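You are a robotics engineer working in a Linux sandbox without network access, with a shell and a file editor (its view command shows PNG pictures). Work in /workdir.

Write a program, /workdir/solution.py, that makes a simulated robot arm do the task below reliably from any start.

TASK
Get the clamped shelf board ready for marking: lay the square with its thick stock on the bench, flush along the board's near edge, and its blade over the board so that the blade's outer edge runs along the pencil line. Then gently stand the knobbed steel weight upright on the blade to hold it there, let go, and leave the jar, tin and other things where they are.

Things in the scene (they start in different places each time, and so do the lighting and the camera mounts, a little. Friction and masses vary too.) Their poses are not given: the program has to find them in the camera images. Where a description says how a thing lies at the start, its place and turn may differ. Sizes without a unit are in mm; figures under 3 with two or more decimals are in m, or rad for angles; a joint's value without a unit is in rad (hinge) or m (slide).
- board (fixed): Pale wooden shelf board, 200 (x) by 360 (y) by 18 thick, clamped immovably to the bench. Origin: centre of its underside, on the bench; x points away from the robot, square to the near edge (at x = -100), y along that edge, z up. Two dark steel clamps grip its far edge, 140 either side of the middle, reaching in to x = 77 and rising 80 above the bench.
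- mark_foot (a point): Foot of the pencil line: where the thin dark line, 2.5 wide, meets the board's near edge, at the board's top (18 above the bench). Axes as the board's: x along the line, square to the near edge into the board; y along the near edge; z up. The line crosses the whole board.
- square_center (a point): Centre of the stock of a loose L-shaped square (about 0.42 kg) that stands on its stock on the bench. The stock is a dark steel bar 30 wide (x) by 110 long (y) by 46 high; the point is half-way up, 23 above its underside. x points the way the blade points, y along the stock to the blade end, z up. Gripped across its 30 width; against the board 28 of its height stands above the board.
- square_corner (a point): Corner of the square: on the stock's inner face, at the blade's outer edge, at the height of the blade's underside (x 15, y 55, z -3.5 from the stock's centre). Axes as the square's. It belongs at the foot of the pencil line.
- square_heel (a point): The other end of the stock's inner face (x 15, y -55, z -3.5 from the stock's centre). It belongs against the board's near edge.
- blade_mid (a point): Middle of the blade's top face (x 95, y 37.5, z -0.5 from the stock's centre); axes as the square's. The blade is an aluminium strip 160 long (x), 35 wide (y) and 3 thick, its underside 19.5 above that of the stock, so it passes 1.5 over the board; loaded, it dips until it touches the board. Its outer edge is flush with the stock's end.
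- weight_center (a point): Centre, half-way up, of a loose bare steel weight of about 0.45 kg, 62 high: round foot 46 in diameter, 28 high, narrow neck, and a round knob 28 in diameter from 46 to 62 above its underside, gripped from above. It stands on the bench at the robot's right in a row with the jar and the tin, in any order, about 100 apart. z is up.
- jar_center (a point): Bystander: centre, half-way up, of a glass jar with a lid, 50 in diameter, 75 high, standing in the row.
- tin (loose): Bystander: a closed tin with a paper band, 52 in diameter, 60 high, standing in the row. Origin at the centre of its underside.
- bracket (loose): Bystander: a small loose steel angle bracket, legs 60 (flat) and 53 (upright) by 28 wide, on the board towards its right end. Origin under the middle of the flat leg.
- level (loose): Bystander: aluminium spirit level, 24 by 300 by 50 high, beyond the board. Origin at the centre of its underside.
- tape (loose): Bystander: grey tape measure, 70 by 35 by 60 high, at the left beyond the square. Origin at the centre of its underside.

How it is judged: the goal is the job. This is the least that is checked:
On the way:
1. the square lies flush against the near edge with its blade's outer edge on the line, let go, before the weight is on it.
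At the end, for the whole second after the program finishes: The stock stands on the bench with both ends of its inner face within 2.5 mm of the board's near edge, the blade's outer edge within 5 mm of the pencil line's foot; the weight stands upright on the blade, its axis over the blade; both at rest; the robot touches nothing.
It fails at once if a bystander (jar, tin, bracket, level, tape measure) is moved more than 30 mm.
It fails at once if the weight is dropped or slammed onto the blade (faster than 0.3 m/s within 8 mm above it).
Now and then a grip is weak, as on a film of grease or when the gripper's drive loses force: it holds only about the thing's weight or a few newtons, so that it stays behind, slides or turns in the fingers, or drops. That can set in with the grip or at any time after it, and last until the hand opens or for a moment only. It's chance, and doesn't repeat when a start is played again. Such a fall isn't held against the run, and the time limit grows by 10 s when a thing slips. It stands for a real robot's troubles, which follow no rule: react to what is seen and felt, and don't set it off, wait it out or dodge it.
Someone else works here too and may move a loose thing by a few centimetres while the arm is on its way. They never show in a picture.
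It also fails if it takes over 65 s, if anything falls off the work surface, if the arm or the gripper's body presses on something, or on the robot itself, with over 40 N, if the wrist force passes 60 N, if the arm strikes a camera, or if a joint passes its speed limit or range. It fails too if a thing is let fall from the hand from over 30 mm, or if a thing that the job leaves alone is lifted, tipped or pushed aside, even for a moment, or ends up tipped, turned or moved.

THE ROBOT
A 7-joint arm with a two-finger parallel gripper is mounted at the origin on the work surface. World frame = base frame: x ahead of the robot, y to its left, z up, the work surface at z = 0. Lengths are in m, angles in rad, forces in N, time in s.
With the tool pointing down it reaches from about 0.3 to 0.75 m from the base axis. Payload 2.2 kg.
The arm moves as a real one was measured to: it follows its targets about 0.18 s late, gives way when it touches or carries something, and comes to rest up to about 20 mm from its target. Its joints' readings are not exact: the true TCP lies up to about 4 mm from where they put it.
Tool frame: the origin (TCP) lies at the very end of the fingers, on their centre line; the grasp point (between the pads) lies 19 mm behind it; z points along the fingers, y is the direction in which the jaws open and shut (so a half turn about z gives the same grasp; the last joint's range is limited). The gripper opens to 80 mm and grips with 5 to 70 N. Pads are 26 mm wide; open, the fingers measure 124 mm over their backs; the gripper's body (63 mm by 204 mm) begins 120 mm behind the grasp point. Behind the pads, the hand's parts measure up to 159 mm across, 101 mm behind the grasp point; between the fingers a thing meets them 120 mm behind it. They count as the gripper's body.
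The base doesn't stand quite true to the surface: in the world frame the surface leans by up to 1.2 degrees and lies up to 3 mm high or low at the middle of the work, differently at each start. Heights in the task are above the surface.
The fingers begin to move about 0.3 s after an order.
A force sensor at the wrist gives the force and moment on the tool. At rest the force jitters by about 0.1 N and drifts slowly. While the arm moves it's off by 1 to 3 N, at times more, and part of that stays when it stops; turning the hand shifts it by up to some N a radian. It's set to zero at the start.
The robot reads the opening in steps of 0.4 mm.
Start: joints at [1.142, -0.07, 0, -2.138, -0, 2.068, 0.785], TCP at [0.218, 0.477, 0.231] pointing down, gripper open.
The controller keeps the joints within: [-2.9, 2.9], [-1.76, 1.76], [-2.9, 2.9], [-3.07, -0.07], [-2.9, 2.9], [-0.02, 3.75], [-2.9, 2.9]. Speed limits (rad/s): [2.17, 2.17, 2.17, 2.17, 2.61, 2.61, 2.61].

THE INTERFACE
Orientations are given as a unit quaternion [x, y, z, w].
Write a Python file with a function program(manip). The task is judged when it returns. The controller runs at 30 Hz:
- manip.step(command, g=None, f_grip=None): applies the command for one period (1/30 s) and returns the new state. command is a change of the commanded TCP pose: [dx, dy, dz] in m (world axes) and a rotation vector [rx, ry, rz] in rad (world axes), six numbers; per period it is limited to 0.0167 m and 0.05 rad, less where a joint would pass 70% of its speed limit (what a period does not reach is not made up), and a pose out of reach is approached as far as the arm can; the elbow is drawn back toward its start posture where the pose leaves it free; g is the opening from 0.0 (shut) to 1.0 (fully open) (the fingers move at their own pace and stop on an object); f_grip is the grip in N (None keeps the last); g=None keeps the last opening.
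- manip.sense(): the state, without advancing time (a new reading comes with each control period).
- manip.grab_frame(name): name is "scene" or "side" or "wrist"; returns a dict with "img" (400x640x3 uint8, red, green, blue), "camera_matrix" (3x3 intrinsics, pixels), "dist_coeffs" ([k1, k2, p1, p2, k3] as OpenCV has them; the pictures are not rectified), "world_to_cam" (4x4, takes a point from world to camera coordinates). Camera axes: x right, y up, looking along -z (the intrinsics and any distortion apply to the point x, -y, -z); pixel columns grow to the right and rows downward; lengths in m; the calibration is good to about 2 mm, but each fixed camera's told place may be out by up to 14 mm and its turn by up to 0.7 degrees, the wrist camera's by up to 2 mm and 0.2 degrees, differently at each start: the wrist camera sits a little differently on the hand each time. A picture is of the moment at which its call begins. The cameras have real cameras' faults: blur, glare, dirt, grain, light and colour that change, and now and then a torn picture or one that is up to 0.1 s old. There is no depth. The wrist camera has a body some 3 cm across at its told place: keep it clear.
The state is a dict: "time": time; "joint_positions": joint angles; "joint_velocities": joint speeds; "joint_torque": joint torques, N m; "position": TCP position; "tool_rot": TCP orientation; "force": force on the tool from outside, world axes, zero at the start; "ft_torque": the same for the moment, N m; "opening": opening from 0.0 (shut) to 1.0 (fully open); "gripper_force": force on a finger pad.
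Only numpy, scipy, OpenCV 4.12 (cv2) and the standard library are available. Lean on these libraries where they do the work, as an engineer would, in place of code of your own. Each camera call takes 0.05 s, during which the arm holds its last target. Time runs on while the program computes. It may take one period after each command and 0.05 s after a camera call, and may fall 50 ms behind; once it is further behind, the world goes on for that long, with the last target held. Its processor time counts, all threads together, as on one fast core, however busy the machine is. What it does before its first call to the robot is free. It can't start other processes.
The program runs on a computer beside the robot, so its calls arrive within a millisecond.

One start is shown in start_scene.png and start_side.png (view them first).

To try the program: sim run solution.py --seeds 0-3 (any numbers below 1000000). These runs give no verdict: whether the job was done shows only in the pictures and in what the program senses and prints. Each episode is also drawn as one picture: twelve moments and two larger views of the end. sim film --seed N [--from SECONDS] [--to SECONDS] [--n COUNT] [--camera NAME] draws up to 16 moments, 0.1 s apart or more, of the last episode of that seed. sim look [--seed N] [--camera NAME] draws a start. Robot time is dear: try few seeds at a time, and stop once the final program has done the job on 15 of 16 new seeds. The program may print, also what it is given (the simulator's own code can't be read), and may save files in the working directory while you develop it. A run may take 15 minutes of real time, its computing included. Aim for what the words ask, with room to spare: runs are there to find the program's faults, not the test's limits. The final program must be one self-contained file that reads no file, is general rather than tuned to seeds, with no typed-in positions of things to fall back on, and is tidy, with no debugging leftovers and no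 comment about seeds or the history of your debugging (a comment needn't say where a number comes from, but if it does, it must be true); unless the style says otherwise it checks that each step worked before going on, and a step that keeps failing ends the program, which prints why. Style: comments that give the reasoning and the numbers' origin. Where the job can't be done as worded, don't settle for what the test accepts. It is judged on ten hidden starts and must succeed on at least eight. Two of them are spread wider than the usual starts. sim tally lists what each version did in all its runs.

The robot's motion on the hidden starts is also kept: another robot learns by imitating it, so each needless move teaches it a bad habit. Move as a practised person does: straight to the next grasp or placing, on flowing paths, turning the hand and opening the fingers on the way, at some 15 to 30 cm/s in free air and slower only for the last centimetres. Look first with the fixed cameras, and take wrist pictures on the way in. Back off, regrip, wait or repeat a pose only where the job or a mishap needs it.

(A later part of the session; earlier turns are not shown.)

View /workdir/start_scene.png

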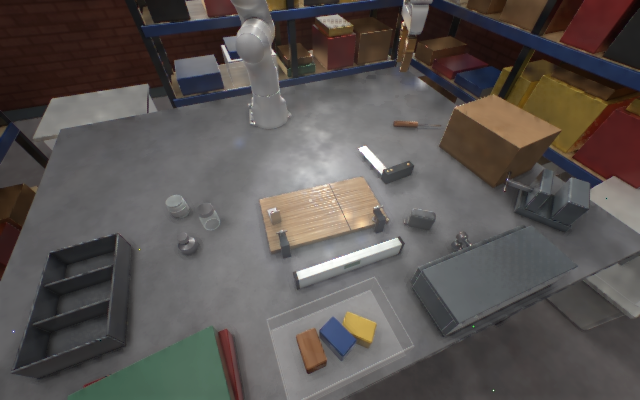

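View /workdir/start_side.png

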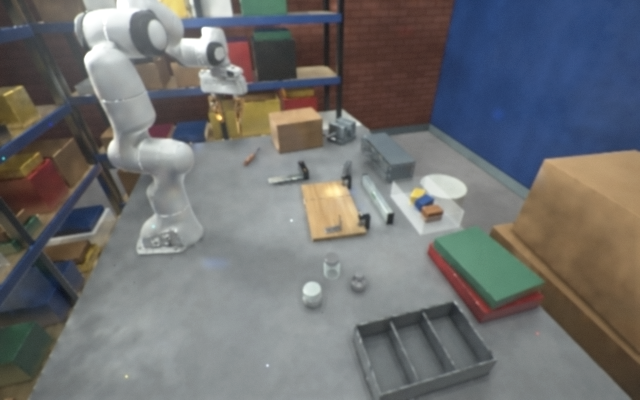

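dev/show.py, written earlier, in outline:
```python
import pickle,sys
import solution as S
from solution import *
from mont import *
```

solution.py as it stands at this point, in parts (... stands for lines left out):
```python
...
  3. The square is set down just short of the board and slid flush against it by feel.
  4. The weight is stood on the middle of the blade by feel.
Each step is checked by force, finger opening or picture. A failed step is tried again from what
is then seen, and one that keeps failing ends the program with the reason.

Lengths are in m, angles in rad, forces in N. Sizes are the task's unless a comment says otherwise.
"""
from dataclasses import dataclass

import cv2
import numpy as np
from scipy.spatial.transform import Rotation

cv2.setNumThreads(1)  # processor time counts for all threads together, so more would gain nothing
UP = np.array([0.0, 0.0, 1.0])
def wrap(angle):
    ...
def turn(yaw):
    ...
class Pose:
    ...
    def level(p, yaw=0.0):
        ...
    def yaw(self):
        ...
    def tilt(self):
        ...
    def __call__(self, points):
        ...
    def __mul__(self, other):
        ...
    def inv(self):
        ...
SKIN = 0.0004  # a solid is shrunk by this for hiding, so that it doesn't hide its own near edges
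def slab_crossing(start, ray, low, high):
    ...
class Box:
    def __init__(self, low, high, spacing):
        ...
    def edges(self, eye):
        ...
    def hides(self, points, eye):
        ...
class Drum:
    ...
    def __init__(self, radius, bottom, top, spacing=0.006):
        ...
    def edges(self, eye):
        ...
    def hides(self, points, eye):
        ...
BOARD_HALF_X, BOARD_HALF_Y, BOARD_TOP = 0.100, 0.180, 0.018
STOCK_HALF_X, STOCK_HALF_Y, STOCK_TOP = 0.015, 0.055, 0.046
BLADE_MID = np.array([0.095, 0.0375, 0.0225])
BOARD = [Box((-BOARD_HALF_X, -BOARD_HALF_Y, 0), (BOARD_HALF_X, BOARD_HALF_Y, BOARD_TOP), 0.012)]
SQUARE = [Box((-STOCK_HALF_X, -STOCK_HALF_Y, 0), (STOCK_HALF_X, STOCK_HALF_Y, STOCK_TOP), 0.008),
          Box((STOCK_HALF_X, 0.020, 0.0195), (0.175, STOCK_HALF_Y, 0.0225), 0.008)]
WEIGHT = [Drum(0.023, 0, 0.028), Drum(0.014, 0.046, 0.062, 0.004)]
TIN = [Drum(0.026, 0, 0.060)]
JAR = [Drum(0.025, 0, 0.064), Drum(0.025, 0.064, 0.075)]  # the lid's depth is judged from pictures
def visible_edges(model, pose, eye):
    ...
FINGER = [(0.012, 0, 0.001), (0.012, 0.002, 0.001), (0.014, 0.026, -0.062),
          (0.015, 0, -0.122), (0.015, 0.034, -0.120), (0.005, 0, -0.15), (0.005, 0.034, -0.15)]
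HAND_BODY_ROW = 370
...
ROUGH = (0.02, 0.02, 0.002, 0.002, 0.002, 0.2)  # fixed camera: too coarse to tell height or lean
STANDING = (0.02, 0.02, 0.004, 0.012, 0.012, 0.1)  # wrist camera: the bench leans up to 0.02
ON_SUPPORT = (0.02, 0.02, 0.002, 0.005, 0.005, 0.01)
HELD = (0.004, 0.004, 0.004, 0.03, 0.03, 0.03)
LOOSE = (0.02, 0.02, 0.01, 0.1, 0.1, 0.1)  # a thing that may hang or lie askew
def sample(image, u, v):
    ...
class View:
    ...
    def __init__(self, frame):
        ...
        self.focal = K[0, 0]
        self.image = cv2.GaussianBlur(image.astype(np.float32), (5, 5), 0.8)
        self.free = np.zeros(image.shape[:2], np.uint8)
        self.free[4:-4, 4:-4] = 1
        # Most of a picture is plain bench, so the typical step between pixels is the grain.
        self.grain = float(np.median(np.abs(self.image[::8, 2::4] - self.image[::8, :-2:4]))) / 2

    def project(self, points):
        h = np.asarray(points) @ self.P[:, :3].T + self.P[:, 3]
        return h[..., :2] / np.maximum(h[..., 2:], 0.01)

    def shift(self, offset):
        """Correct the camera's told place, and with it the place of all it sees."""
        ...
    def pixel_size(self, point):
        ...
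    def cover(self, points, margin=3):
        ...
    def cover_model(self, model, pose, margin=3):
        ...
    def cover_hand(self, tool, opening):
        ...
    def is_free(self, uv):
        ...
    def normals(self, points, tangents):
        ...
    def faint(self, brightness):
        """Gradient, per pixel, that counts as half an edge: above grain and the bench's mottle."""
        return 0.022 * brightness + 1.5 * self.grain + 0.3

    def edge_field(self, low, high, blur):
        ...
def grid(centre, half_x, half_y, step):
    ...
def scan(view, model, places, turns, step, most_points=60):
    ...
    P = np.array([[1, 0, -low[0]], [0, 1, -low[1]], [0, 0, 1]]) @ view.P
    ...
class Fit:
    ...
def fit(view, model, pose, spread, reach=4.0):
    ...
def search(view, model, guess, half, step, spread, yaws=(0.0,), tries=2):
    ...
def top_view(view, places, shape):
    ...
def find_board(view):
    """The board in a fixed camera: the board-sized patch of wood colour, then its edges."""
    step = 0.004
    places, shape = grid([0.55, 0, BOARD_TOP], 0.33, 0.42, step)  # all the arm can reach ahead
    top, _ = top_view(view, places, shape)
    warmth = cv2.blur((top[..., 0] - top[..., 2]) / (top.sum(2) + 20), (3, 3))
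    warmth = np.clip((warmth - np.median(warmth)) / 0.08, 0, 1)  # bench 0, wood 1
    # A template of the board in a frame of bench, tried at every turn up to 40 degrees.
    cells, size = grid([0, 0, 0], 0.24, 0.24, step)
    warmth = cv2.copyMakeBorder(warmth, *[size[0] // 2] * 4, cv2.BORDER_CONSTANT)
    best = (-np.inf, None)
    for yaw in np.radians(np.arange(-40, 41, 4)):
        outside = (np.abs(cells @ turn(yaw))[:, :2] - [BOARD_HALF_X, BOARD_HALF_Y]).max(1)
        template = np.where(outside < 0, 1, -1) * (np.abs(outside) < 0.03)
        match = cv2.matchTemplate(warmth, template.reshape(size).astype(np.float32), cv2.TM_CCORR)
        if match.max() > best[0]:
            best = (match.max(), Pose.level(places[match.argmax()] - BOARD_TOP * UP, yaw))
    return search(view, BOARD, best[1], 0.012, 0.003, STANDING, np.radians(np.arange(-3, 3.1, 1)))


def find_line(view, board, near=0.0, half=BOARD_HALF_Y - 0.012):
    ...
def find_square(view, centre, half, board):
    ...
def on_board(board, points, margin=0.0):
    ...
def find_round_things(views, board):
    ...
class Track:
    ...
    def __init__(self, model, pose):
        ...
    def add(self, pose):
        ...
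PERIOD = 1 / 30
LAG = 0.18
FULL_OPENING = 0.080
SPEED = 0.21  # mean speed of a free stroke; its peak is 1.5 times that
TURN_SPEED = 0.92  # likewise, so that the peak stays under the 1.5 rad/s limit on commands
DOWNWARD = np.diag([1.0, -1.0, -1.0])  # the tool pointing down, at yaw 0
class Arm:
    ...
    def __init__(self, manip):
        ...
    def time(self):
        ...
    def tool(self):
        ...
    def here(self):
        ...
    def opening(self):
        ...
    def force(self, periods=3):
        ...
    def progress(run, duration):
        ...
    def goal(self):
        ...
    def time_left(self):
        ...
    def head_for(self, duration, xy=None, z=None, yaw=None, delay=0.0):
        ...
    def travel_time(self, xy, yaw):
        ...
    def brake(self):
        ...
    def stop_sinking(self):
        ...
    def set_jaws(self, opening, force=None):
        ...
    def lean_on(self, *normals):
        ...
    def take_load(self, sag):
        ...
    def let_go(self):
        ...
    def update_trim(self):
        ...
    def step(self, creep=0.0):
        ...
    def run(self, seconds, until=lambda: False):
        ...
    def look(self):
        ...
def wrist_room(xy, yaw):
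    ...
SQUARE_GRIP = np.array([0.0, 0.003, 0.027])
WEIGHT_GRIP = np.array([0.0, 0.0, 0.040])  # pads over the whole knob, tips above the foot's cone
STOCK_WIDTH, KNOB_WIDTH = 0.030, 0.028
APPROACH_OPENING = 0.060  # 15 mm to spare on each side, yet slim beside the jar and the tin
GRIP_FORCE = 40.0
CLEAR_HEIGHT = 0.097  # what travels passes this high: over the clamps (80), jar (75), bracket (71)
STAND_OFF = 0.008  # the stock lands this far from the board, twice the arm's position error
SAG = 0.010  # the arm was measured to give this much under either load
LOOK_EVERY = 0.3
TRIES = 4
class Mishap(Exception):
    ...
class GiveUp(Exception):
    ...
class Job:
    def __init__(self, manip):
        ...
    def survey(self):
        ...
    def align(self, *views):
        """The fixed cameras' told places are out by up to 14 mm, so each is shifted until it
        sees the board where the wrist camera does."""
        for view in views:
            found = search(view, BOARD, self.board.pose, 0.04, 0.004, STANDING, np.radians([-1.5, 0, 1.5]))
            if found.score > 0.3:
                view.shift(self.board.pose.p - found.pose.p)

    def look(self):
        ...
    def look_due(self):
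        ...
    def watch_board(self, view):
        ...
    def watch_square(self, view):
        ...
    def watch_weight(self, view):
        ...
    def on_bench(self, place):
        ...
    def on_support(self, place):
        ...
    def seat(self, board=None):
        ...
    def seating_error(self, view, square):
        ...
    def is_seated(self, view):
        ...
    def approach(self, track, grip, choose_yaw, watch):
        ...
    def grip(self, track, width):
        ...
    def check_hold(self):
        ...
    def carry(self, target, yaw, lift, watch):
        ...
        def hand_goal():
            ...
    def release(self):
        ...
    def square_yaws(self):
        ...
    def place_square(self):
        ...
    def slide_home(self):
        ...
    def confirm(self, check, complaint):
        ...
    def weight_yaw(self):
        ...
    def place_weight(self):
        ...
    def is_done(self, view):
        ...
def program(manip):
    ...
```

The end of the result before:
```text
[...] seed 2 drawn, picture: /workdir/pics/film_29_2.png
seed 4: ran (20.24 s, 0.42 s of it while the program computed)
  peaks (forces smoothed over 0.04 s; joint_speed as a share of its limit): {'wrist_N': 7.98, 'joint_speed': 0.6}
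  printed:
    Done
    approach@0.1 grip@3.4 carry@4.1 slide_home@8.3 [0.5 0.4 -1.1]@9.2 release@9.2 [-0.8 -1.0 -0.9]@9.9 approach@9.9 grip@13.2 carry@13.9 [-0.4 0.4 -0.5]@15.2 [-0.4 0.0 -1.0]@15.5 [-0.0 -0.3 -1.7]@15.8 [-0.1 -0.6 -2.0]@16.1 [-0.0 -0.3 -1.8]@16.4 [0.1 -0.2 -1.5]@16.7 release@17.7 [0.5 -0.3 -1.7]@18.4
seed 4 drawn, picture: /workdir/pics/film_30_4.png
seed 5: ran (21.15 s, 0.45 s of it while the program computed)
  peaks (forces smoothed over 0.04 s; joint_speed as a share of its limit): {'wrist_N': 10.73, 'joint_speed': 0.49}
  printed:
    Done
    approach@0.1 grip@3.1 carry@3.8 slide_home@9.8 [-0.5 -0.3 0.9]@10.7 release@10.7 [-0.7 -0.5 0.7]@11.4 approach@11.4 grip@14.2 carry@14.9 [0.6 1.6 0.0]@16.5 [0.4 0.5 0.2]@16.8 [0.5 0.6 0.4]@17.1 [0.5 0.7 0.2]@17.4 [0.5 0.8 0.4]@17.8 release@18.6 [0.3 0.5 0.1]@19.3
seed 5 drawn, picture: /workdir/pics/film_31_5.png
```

```bash
cd /workdir/dev; python3 show.py 0 fits | tail -n +7; python3 show.py 0 steps 6.5 11 4; python3 show.py 0 ims 7 10 12 15 17 18 19 24 30
```

View /workdir/dev/a.png

```text
2 0.10 [218.1 477.1 228. ] SQUARE s [411.9 340.4   7.8] [  0.1  -0.2 -14.7] 0.53 1.00
3 0.62 [218.1 477.1 228.1] SQUARE s [411.4 340.9   9. ] [  0.1  -0.2 -14.7] 0.53 1.00
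4 0.93 [222.8 473.8 225.8] SQUARE s [410.9 341.1   9.6] [  0.1  -0.1 -14.8] 0.50 1.00
5 1.25 [272.1 441.2 204.9] SQUARE s [409.9 340.2  10.6] [  0.   -0.1 -14.6] 0.42 1.00
6 1.57 [339.3 391.1 171.4] SQUARE s [410.4 336.4   8.1] [ -0.4  -0.3 -14.1] 0.47 0.78
7 1.88 [394.2 350.5 133.4] SQUARE s [410.  335.3   6.1] [ -0.1  -0.4 -14. ] 0.45 1.00
8 2.20 [412.7 339.9 110.1] SQUARE s [409.4 335.3   5.5] [ -0.1  -0.4 -14.1] 0.53 1.00
9 2.52 [411.2 344.8 106.5] SQUARE s [409.6 335.1   5.2] [ -0.2  -0.5 -14.1] 0.52 1.00
10 2.83 [414.7 340.5 106.4] SQUARE s [409.4 335.3   5.7] [ -0.1  -0.3 -14.1] 0.60 1.00
11 3.15 [410.  339.6  93.3] SQUARE s [409.4 335.4   4.8] [ -0.   -0.5 -14. ] 0.52 1.00
12 3.47 [409.9 337.8  59. ] SQUARE s [409.1 335.8   4.7] [ -0.1  -0.5 -14. ] 0.53 1.00
13 5.52 [413.2 276.2 116.9] SQUARE h [ -2.5  -0.9 -26.7] [  0.6   0.3 -89.9] 0.33 0.82
13 5.52 [413.2 276.2 116.9] BOARD s [516.3  13.9  11.1] [ 0.1  0.  -7.4] 0.70 0.31
14 5.83 [406.5 181.6 115.8] SQUARE h [ -2.9  -0.8 -26.8] [  0.3   0.2 -90.2] 0.44 0.82
14 5.83 [406.5 181.6 115.8] BOARD s [513.5   4.6  10.2] [-0.1  0.  -7.6] 0.84 0.15
15 6.15 [397.4 105.4 120.8] SQUARE h [ -2.6  -0.7 -26.3] [  0.4   0.3 -90. ] 0.48 0.82
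15 6.15 [397.4 105.4 120.8] BOARD s [517.4   8.6   3.4] [ 0.1  0.1 -7.4] 0.73 0.44
16 6.47 [393.6  76.1 113.4] SQUARE h [ -2.7  -0.8 -26.4] [  0.4   0.3 -90. ] 0.46 0.82
16 6.47 [393.6  76.1 113.4] BOARD s [511.2   8.3   9.5] [-0.1 -0.1 -7.6] 0.65 0.48
17 6.78 [396.3  77.3  97.8] SQUARE h [ -2.7  -0.8 -26.4] [  0.4   0.2 -90. ] 0.52 0.82
17 6.78 [396.3  77.3  97.8] BOARD s [511.    8.5   8.8] [-0.3 -0.4 -7.8] 0.56 0.57
18 7.10 [398.9  75.4  73.6] SQUARE h [ -2.8  -0.7 -26.6] [  0.3   0.3 -90.1] 0.57 0.82
18 7.10 [398.9  75.4  73.6] BOARD s [512.    8.6   7.5] [ 0.1 -0.  -7.4] 0.69 0.56
19 8.98 [409.5  74.9  29.7] SQUARE h [ -3.6  -0.8 -27.8] [ -0.5   0.4 -90. ] 0.56 0.83
19 8.98 [409.5  74.9  29.7] BOARD s [505.3   8.1  13.3] [ 0.3  0.6 -7.1] 0.68 0.51
20 10.57 [409.5  74.1  29.8] SQUARE h [ -3.6  -0.9 -27.7] [ -0.4   0.1 -90.1] 0.54 0.82
20 10.57 [409.5  74.1  29.8] BOARD s [505.5   8.   13.2] [ 0.3  0.6 -7.2] 0.69 0.51
21 11.32 [420.4  64.2  30.4] SQUARE s [408.5  70.1   2.2] [ 0.3 -0.1 -7.2] 0.52 0.97
21 11.32 [420.4  64.2  30.4] BOARD s [506.3   7.7  12.6] [ 0.1  0.6 -7.3] 0.69 0.54
22 13.10 [ 433.3 -199.1  108.5] WEIGHT s [ 453.6 -442.2   10.6] [-0.  0. -0.] 0.43 0.36
23 13.42 [ 441.3 -282.4  106.7] WEIGHT s [ 453.4 -447.4    5.8] [ 0. -0. -0.] 0.37 1.00
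24 13.73 [ 446.3 -354.5  107.7] WEIGHT s [ 452.  -449.5    6.8] [-0.   0.1 -0. ] 0.32 1.00
25 14.05 [ 449.7 -413.3  106.5] WEIGHT s [ 451.9 -449.2    7.9] [-0.  -0.1 -0. ] 0.29 1.00
26 14.37 [ 452.8 -447.9  105.1] WEIGHT s [ 449.9 -448.6   10. ] [-0.1  0.1 -0. ] 0.26 1.00
27 14.68 [ 456.  -451.3  105.2] WEIGHT s [ 450.5 -449.4    9.9] [-0.   0.1  0. ] 0.27 1.00
28 15.00 [ 456.5 -450.2  104. ] WEIGHT s [ 450.5 -449.4    9.7] [-0.   0.1  0. ] 0.28 1.00
29 15.32 [ 455.3 -452.3  106.6] WEIGHT s [ 451.4 -450.9    8.5] [-0.1 -0.2  0. ] 0.29 1.00
30 15.63 [ 454.8 -451.4  107.6] WEIGHT s [ 451.8 -450.4    9. ] [-0.1 -0.2  0. ] 0.29 1.00
31 15.95 [ 452.3 -449.6  107.4] WEIGHT s [ 451.2 -450.6    7.8] [-0.1 -0.1  0. ] 0.30 1.00
32 16.27 [ 451.8 -448.8  108.2] WEIGHT s [ 450.1 -449.6    9.5] [-0.   0.1 -0. ] 0.29 1.00
33 16.58 [ 451.2 -448.6  107.7] WEIGHT s [ 450.4 -449.3    9.8] [-0.1  0.1 -0. ] 0.29 1.00
34 16.90 [ 451.1 -448.3  108.1] WEIGHT s [ 450.4 -449.4    9.7] [-0.1  0.1  0. ] 0.30 1.00
35 17.22 [ 451.  -448.5  107.9] WEIGHT s [ 451.  -450.3    8.4] [-0. -0.  0.] 0.29 1.00
36 17.53 [ 451.6 -448.9  107.6] WEIGHT s [ 450.1 -449.4    9.6] [-0.1  0.1 -0. ] 0.31 1.00
37 17.85 [ 451.8 -449.2  107. ] WEIGHT s [ 452.  -450.4    8.7] [-0.1 -0.1  0. ] 0.30 1.00
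38 18.17 [ 449.6 -446.5   96.2] WEIGHT s [ 451.4 -449.7    8.7] [-0.1 -0.1  0. ] 0.26 1.00
6.55 [394.2  76.7 110.3] e [-5.5  0.  14.9] [ 0.5 -0.3  0. ] trim [ 4.   2.3 10.3] F [-3.1 -0.6 -4.8] o 27.4 40
6.68 [394.9  77.7 104. ] e [-4.8  1.  19.8] [ 0.2 -0.4  0.3] trim [5.5 1.3 9.8] F [-1.4  0.2 -4.1] o 27.4 40
6.87 [397.6  76.3  91.3] e [-2.1 -0.4 18.5] [-0.2 -0.4  0.3] trim [ 6.4  1.  10. ] F [-2.   0.3 -3.7] o 27.4 40
7.00 [398.4  74.9  81. ] e [-1.3 -1.8 18.9] [-0.4 -0.1  0.2] trim [6.1 2.6 9.5] F [-2.2  0.2 -4.7] o 27.4 40
7.18 [399.1  76.1  67.5] e [-0.5 -0.6 14.4] [-0.1 -0.1  0.2] trim [6.3 3.1 9.7] F [-2.6  0.7 -4.5] o 27.4 40
7.32 [398.8  76.5  59.4] e [-0.9 -0.2 12.6] [-0.2  0.1  0.1] trim [6.6 2.7 9. ] F [-2.1  0.5 -5. ] o 27.4 40
7.45 [399.2  76.8  53. ] e [-0.6  0.  10.4] [-0.1  0.   0.1] trim [6.7 2.6 9.1] F [-2.4  0.9 -5.1] o 27.4 40
7.58 [399.6  76.6  48. ] e [-0.2 -0.2  9.4] [-0.1  0.   0. ] trim [6.6 2.6 8.6] F [-1.7  0.2 -5.2] o 27.4 40
7.72 [399.9  76.4  43.9] e [ 0.1 -0.4  9.2] [-0.  0.  0.] trim [6.5 2.9 8.4] F [-2.2  0.5 -5.1] o 27.4 40
7.85 [399.9  76.7  39.9] e [ 0.1 -0.1  9.2] [-0. -0.  0.] trim [6.4 2.9 8.4] F [-2.   0.2 -4.7] o 27.4 40
7.98 [399.7  77.1  35.9] e [-0.1  0.2  9.3] [ 0. -0.  0.] trim [6.5 2.8 8.4] F [-2.8 -0.  -4.9] o 27.4 40
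8.12 [399.7  77.1  32. ] e [-0.1  0.3  9.3] [ 0. -0.  0.] trim [6.6 2.5 8.4] F [-2.6  0.5 -4.7] o 27.4 40
8.25 [400.8  77.3  29.7] e [ 1.   0.5 11.1] [ 0.1 -0.2  0. ] trim [6.3 2.4 8.4] F [-3.4 -0.7  1.6] o 27.4 40
8.38 [401.5  77.5  29.7] e [-1.3  1.1 10.6] [ 0.3 -0.3  0. ] trim [5.9 2.  8.4] F [-3.8 -0.1  2.7] o 27.4 40
8.52 [402.   77.5  29.8] e [-4.8  1.5 10.1] [ 0.3 -0.4  0. ] trim [5.8 1.5 8.4] F [-3.5  0.7  1.1] o 27.4 40
8.65 [402.7  77.   29.8] e [-8.   1.6 10.1] [ 0.4 -0.4  0. ] trim [5.8 1.4 8.4] F [-3.3  0.   0.5] o 27.4 40
8.78 [404.9  76.   29.8] e [-9.8  1.1 10.1] [ 0.4 -0.5  0.1] trim [5.8 1.6 8.4] F [-2.6  0.6  0.6] o 27.4 40
8.92 [408.7  74.9  29.8] e [-9.9  0.6 10.1] [ 0.5 -0.6  0. ] trim [5.9 2.1 8.4] F [-3.7  0.2  1.4] o 27.4 40
9.10 [409.5  74.9  29.7] e [-10.    0.9  10. ] [ 0.5 -0.5 -0. ] trim [6.6 2.3 8.4] F [-9.9 -0.3  7.1] o 27.4 40
9.23 [409.5  74.9  29.7] e [-3.9  1.5 10. ] [ 0.6 -0.5 -0.1] trim [10.8  1.1  8.4] F [-10.1  -0.4   6.5] o 27.4 40
9.37 [409.4  74.9  29.7] e [ 2.2  2.1 10. ] [ 0.5 -0.5 -0.2] trim [9.3 0.2 8.4] F [-8.5 -0.3  6. ] o 27.4 40
9.50 [409.4  74.9  29.6] e [ 3.2  2.2 10. ] [ 0.5 -0.5 -0.2] trim [ 9.2 -0.5  8.4] F [-7.8 -0.2  5.1] o 27.4 40
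9.63 [409.3  74.9  29.6] e [ 3.2  2.2 10. ] [ 0.5 -0.5 -0.2] trim [ 7.  -1.5  8.4] F [-6.7  0.2  4.6] o 27.4 40
9.77 [409.3  74.9  29.6] e [ 3.1  2.2 10. ] [ 0.5 -0.5 -0.1] trim [ 5.7 -2.4  8.4] F [-6.2  0.8  4.2] o 27.4 40
9.90 [409.2  74.9  29.6] e [1.  2.4 9.9] [ 0.4 -0.5  0. ] trim [ 5.  -3.3  8.4] F [-5.9  1.4  4.9] o 27.4 40
10.03 [409.2  74.8  29.6] e [-2.9  2.9  9.9] [ 0.4 -0.5  0.1] trim [ 4.9 -4.3  8.4] F [-5.9  2.1  5.2] o 27.4 40
10.17 [409.2  74.8  29.6] e [-6.9  3.4 10. ] [ 0.4 -0.5  0.1] trim [ 4.7 -5.2  8.4] F [-6.5  3.   3.6] o 27.4 40
10.30 [409.3  74.5  29.6] e [-10.8   3.6  10. ] [ 0.4 -0.3  0. ] trim [ 4.6 -6.1  8.4] F [-7.7  3.3  4.5] o 27.4 40
10.43 [409.4  74.2  29.7] e [-14.6   3.9  10.1] [ 0.3 -0.1 -0. ] trim [ 4.5 -6.7  8.4] F [-9.3  4.2  5.1] o 27.4 40
10.57 [409.5  74.1  29.8] e [-18.5   4.3  10.1] [ 0.3  0.3 -0. ] trim [ 4.4 -7.4  8.4] F [-11.4   4.6   6. ] o 27.4 40
10.75 [409.5  74.1  29.7] e [-16.4   4.   10.1] [ 0.2  0.7 -0. ] trim [ 4.4 -8.1  8.4] F [-12.9   5.1   7.2] o 27.4 40
10.88 [409.5  74.1  29.7] e [-13.7   3.6  10. ] [ 0.2  0.7 -0. ] trim [ 4.3 -8.8  8.4] F [-12.4   5.1   7.1] o 27.4 40
```

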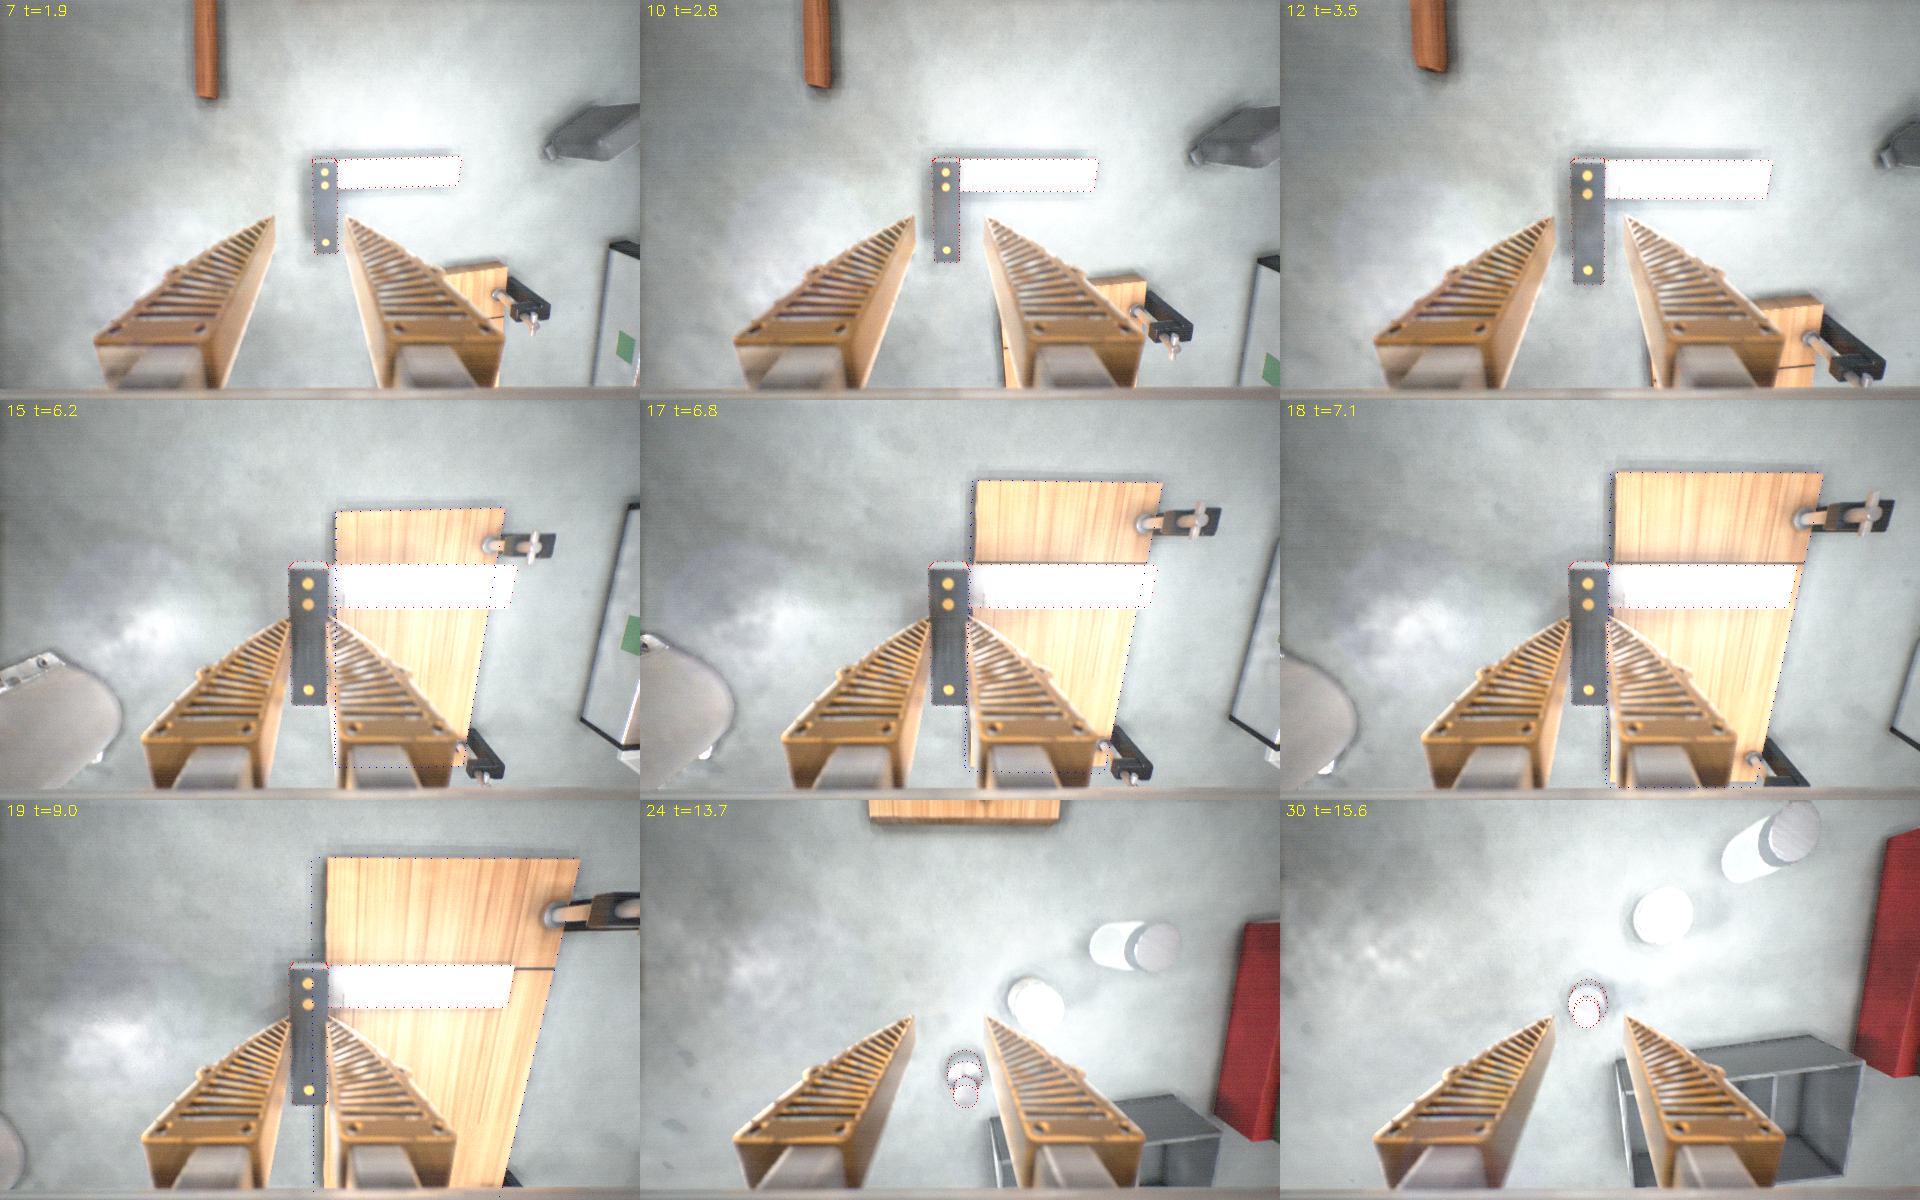

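```bash
cd /workdir/dev; python3 - <<'E'
s=open('p1_vision.py').read()
s=s.replace("from dataclasses","import copy\nfrom dataclasses")
s=s.replace('''        return 0.022 * brightness + 1.5 * self.grain + 0.3
''','''        return 0.022 * np.minimum(brightness, 110) + 1.5 * self.grain + 0.3  # highlights are flattened
''')
s=s.replace('''    def project(self''','''    def wood(self):
        """The same view as red less blue, in which grey things and their shadows vanish."""
        coarse = self.image[::8, ::8]
        white = np.percentile((coarse[..., 0] + 5) / (coarse[..., 2] + 5), 30)  # the bench's tint
        view = copy.copy(self)
        view.image = cv2.transform(self.image, np.array([[1, 0, -white, coarse.mean()]] * 3))
        return view

    def project(self''')
s=s.replace("return search(view, BOARD, best[1]","return search(view.wood(), BOARD, best[1]")
open('p1_vision.py','w').write(s)
s=open('p3_task.py').read()
s=s.replace("search(view, BOARD,","search(view.wood(), BOARD,")
open('p3_task.py','w').write(s)
E
cat p1_vision.py p2_motion.py p3_task.py > ../solution.py
cat > t2.py <<'E'
from show import *
def mk(L,i,held=True):
    n,st,f=L['frames'][i];v=View(f);v.cover_hand(Pose(Rotation.from_quat(st['tool_rot']).as_matrix(),np.array(st['position'])),st['opening']*.08)
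    return v
for s in map(int,sys.argv[1:]):
    L=load(s);print('seed',s)
    B=[x for x in L['fits'] if x[1]=='BOARD'];b0=Pose.level(np.median([x[4] for x in B[4:]],0),np.median([Pose(x[3],x[4]).yaw for x in B]))
    out={'SQUARE':[],'WEIGHT':[]};bo=[]
    for i,nm,tag,R,p,sc,sh in L['fits']:
        if i<3 or tag=='h': continue
        v=mk(L,i)
        if nm=='BOARD':
            for j,n2,t2,R2,p2,*_ in L['fits']:
                if j==i and n2!='BOARD': v.cover_model(getattr(S,n2),Pose(R2,p2),2)
            f=search(v.wood(),BOARD,b0,.012,.003,STANDING,np.radians([-1.5,0,1.5]))
            ly,dk=find_line(v,f.pose)
            print('  B',i,'old',p[[0,2]]*1e3,'new',f.pose.p*1e3,Rotation.from_matrix(f.pose.R).as_euler('xyz',degrees=True),'%.2f %.2f'%(f.score,f.shown),'foot',f.pose((-.1,ly,.018))*1e3,'%.2f'%dk)
        else:
            m=getattr(S,nm);g=Pose.level(p,Pose(R,p).yaw)
            a=(.064,.004,STANDING,np.radians(np.arange(-28,29,4))) if nm=='SQUARE' else (.066,.002,ON_SUPPORT)
            f=search(v,m,g,*a);v.cover_model(m,f.pose,5);f2=search(v,m,g,*a)
            out[nm].append('%.2f/%.2f'%(f.score,f2.score*(f2.shown>.5)))
    for k in out: print(' ',k,*out[k])
E
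python3 t2.py 0 1 4 5
```

```text
seed 0
  B 13 old [516.3  11.1] new [517.8  10.7   9.3] [-0.2  0.1 -7.7] 0.61 0.32 foot [432.2 124.   27. ] 0.14
  B 14 old [513.5  10.2] new [518.2   3.9   5.2] [-0.4  0.2 -7.6] 0.93 0.15 foot [432.9 120.   23. ] 0.14
  B 15 old [517.4   3.4] new [517.9   8.8   3.5] [-0.1  0.1 -7.5] 0.83 0.44 foot [ 401.  -114.2   21.9] 0.07
  B 16 old [511.2   9.5] new [517.5   9.    2.7] [-0.   0.1 -7.4] 0.80 0.48 foot [ 400.7 -114.4   21. ] 0.03
  B 17 old [511.    8.8] new [516.6   9.1   3.3] [-0.4 -0.1 -7.7] 0.69 0.53 foot [ 399.4 -111.5   21.9] 0.04
  B 18 old [512.    7.5] new [510.8   8.8   9. ] [-0.4 -0.2 -7.7] 0.57 0.56 foot [425.2 122.5  25.9] 0.03
  B 19 old [505.3  13.3] new [507.8   9.1  10.4] [-0.1  0.  -7.6] 0.57 0.52 foot [422.1 123.6  28.2] 0.43
  B 20 old [505.5  13.2] new [516.6   7.5  11. ] [ 0.1 -0.1 -7.4] 0.59 0.52 foot [430.6 122.   29.1] 0.38
  B 21 old [506.3  12.6] new [508.5   8.7   9.9] [-0.3  0.1 -7.6] 0.67 0.55 foot [422.9 122.9  27.6] 0.41
  SQUARE 0.60/0.00 0.57/0.00 0.49/0.00 0.54/0.00 0.51/0.44 0.59/0.25 0.56/0.30 0.63/0.28 0.56/0.00 0.56/0.00 0.55/0.23
  WEIGHT 0.46/0.00 0.47/0.00 0.42/0.19 0.36/0.16 0.33/0.00 0.34/0.00 0.34/0.00 0.35/0.00 0.35/0.00 0.37/0.00 0.35/0.00 0.35/0.00 0.35/0.00 0.37/0.00 0.37/0.00 0.38/0.00 0.33/0.00
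seed 1
  B 11 old [545.3  -0.1] new [545.4 -53.2   0.7] [-0.2  0.8  8.7] 0.84 0.68 foot [441.6 -34.   19.9] 0.27
  B 12 old [543.8  -0.7] new [543.8 -53.5  -0.2] [-0.4  0.9  8.6] 0.84 0.65 foot [440.  -34.2  19.1] 0.29
  B 13 old [542.5  -1.6] new [542.4 -53.7  -1. ] [-0.4  0.6  8.5] 0.82 0.61 foot [438.5 -34.2  17.7] 0.35
  B 14 old [541.7  -2.5] new [541.5 -53.4  -2.1] [-0.5  0.3  8.6] 0.83 0.56 foot [437.6 -34.5  16.1] 0.38
  B 15 old [541.1  -3.5] new [540.9 -52.9  -3. ] [-0.6  0.1  8.4] 0.84 0.49 foot [437.1 -34.3  14.9] 0.39
  B 16 old [543.4  -6.6] new [542.6 -55.   -5.5] [-0.4 -0.4  8.6] 0.80 0.46 foot [438.3 -34.4  11.5] 0.44
  B 17 old [542.7  -6.2] new [542.5 -54.3  -5.4] [-0.4 -0.4  8.6] 0.79 0.44 foot [438.2 -34.1  11.6] 0.50
  B 18 old [543.   -6.3] new [541.9 -52.4  -5. ] [-0.6 -0.5  8.4] 0.77 0.44 foot [437.7 -32.7  11.7] 0.36
  B 19 old [544.5  -5.8] new [542.7 -55.1  -4.9] [-0.3 -0.4  8.7] 0.88 0.46 foot [438.  -33.2  12.2] 0.63
  B 20 old [541.5  -4.9] new [542.9 -60.8  -4.2] [-0.3 -0.1  8.7] 0.92 0.45 foot [437.5 -33.2  13.5] 0.61
  B 28 old [538.5  -4.9] new [538.1 -56.4  -3.6] [-0.1  0.2  8.7] 0.86 0.41 foot [434.  -36.5  14.6] 0.39
  B 29 old [540.8  -4.2] new [540.3 -56.6  -2.7] [-0.1  0.3  8.7] 0.85 0.47 foot [436.1 -36.4  15.7] 0.35
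  B 30 old [541.3  -1.7] new [541.3 -55.7  -1. ] [-0.5  0.6  8.5] 0.90 0.64 foot [437.4 -35.7  17.6] 0.30
  B 31 old [541.6  -1.2] new [541.6 -55.8  -0.6] [-0.5  0.2  8.4] 0.88 0.62 foot [437.6 -35.4  17.5] 0.31
  B 32 old [541.7  -1.2] new [541.7 -55.3  -0.7] [-0.6  0.5  8.4] 0.88 0.61 foot [437.8 -35.2  17.8] 0.36
  B 33 old [541.8  -1.3] new [541.8 -55.   -0.8] [-0.6  0.6  8.4] 0.88 0.61 foot [437.9 -35.   17.8] 0.38
  B 34 old [541.8  -2.3] new [541.8 -54.8  -2.1] [0.1 0.4 8.5] 0.77 0.66 foot [437.8 -34.7  16.7] 0.51
  SQUARE 0.59/0.00 0.66/0.27 0.72/0.27 0.65/0.23 0.58/0.00 0.60/0.00 0.63/0.00 0.64/0.00 0.73/0.21 0.60/0.11 0.70/0.00 0.66/0.00 0.60/0.00 0.61/0.00 0.65/0.00 0.53/0.15
  WEIGHT 0.17/0.00 0.52/0.12 0.53/0.00 0.37/0.11 0.47/0.12 0.42/0.15 0.46/0.15 0.55/0.14
seed 4
  B 11 old [605.5   1.3] new [605.4 -19.6   1. ] [-0.8  0.5 -6.2] 0.73 0.90 foot [509.3  19.6  19.4] 0.39
  B 12 old [603.8  -0.5] new [603.6 -19.8  -0.2] [-0.9  0.4 -6.3] 0.84 0.58 foot [507.4  19.4  18. ] 0.37
  B 13 old [599.4   1.6] new [601.9 -19.7  -1.5] [-0.9  0.2 -6.3] 0.81 0.56 foot [ 487.3 -147.7   19. ] 0.02
  B 14 old [597.7   0.9] new [600.9 -19.3  -2.3] [-0.9  0.  -6.3] 0.82 0.52 foot [504.5  19.7  15.3] 0.54
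  B 15 old [601.7  -4.7] new [601.4 -21.4  -4.2] [-0.5 -0.4 -6. ] 0.79 0.45 foot [505.   19.2  12.8] 0.57
  B 16 old [595.4   0.2] new [602.2 -13.5  -6.1] [ 0.2 -0.3 -5.9] 0.66 0.43 foot [504.9  19.4  11.5] 0.64
  B 17 old [596.6   1.4] new [602.1 -11.6  -4.2] [-0.7 -0.5 -6.1] 0.74 0.44 foot [504.8  20.3  12.7] 0.69
  B 18 old [601.6  -3.9] new [600.6 -24.2  -3.5] [-0.7 -0.5 -6.2] 0.83 0.50 foot [504.8  21.2  13.1] 0.63
  B 19 old [600.   -2.4] new [600.1 -20.6  -2.4] [-0.8 -0.  -6.2] 0.91 0.48 foot [504.   21.2  15.1] 0.70
  B 28 old [596.8  -1.2] new [596.9 -23.2  -0.3] [-0.4  0.1 -6.3] 0.91 0.40 foot [500.6  15.4  17.6] 0.39
  B 29 old [598.4  -1.9] new [598.6 -22.9  -1.1] [-0.6  0.  -6.4] 0.93 0.45 foot [502.4  17.2  16.6] 0.39
  B 30 old [599.9  -1.5] new [600.1 -22.6  -1.1] [-0.6  0.5 -6.4] 0.92 0.63 foot [504.1  17.7  17.5] 0.37
  B 31 old [600.6  -1.2] new [600.6 -22.3  -0.7] [-0.7  0.3 -6.4] 0.91 0.62 foot [504.7  18.3  17.5] 0.45
  B 32 old [600.5  -1.4] new [600.5 -21.9  -0.8] [-0.7  0.3 -6.4] 0.90 0.62 foot [504.5  18.7  17.3] 0.48
  B 33 old [600.7  -1.1] new [600.6 -21.5  -0.8] [-0.8  0.5 -6.4] 0.90 0.61 foot [504.7  18.8  17.7] 0.50
  B 34 old [600.8  -1.2] new [600.8 -21.1  -1. ] [-0.7  0.7 -6.3] 0.94 0.67 foot [504.9  18.9  17.9] 0.56
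  SQUARE 0.73/0.00 0.66/0.00 0.65/0.39 0.75/0.32 0.72/0.39 0.75/0.00 0.69/0.00 0.68/0.00 0.79/0.22 0.72/0.23 0.75/0.12 0.75/0.00 0.68/0.00 0.66/0.13 0.69/0.00 0.57/0.00
  WEIGHT 0.27/0.00 0.24/0.14 0.39/0.16 0.55/0.26 0.58/0.14 0.51/0.14 0.53/0.13 0.56/0.12 0.63/0.14
seed 5
  B 9 old [629.1  -3.2] new [628.9 -59.5  -4. ] [ 0.1  0.1 -2.9] 0.95 0.56 foot [530.5 -26.3  14.3] 0.43
  B 10 old [627.6  -4.3] new [627.6 -60.   -4.4] [-0.   0.1 -2.9] 0.96 0.51 foot [529.1 -26.6  13.7] 0.54
  B 11 old [626.3  -4. ] new [626.4 -61.4  -3.5] [ 0.4 -0.2 -3. ] 0.93 0.55 foot [528.  -26.8  14.4] 0.48
  B 12 old [624.9  -4.1] new [625.  -61.6  -3.5] [ 0.2 -0.1 -3. ] 0.93 0.49 foot [526.7 -26.9  14.5] 0.45
  B 13 old [623.8  -4.9] new [623.7 -66.9  -4.3] [ 0.3 -0.1 -3. ] 0.91 0.40 foot [525.6 -26.8  13.8] 0.50
  B 14 old [622.7  -5.3] new [623.  -62.1  -4.9] [ 0.5 -0.3 -3. ] 0.84 0.48 foot [524.6 -26.6  12.9] 0.47
  B 15 old [621.9  -5.1] new [622.3 -61.7  -4.8] [ 0.7 -0.2 -2.9] 0.81 0.57 foot [523.8 -26.9  13.3] 0.49
  B 16 old [621.8  -4.9] new [622.3 -61.4  -4.8] [ 0.7 -0.1 -2.9] 0.76 0.60 foot [529.1  77.   14.6] 0.03
  B 17 old [622.3  -6.7] new [622.4 -61.1  -6.2] [ 0.4 -0.4 -2.8] 0.68 0.62 foot [529.   75.9  12.1] 0.04
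  B 18 old [622.6  -5.9] new [622.8 -60.7  -5.8] [ 0.8 -0.4 -2.8] 0.69 0.58 foot [524.2 -25.5  11.9] 0.70
  B 19 old [622.   -5.8] new [622.2 -60.5  -5.7] [ 0.7 -0.1 -2.8] 0.81 0.54 foot [523.8 -25.4  12.4] 0.70
  B 28 old [622.1  -5.6] new [622.5 -63.9  -4.7] [ 0.4  0.  -3.1] 0.86 0.67 foot [524.2 -28.7  13.6] 0.37
  B 29 old [623.5  -5. ] new [623.8 -63.6  -4.1] [ 0.4  0.1 -3.1] 0.88 0.73 foot [525.6 -28.7  14.3] 0.40
  B 30 old [624.1  -4.8] new [624.4 -63.4  -4.1] [ 0.4  0.1 -3.1] 0.89 0.67 foot [526.2 -28.7  14.3] 0.51
  B 31 old [624.1  -4.9] new [624.4 -63.   -4.2] [ 0.4  0.1 -3. ] 0.90 0.66 foot [526.2 -28.4  14.2] 0.54
  B 32 old [624.1  -4.9] new [624.4 -62.8  -4.3] [ 0.5  0.1 -3. ] 0.87 0.64 foot [526.1 -28.1  14.1] 0.58
  B 33 old [624.   -4.8] new [624.2 -62.4  -4.3] [ 0.5 -0.1 -2.9] 0.89 0.66 foot [525.9 -28.   13.9] 0.70
  SQUARE 0.64/0.13 0.74/0.00 0.69/0.14 0.72/0.00 0.61/0.36 0.66/0.33 0.72/0.21 0.42/0.00 0.66/0.00 0.55/0.26 0.63/0.19 0.61/0.20 0.61/0.15 0.58/0.21
  WEIGHT 0.17/0.20 0.52/0.13 0.38/0.08 0.39/0.16 0.42/0.19 0.44/0.19 0.46/0.13 0.56/0.20
```

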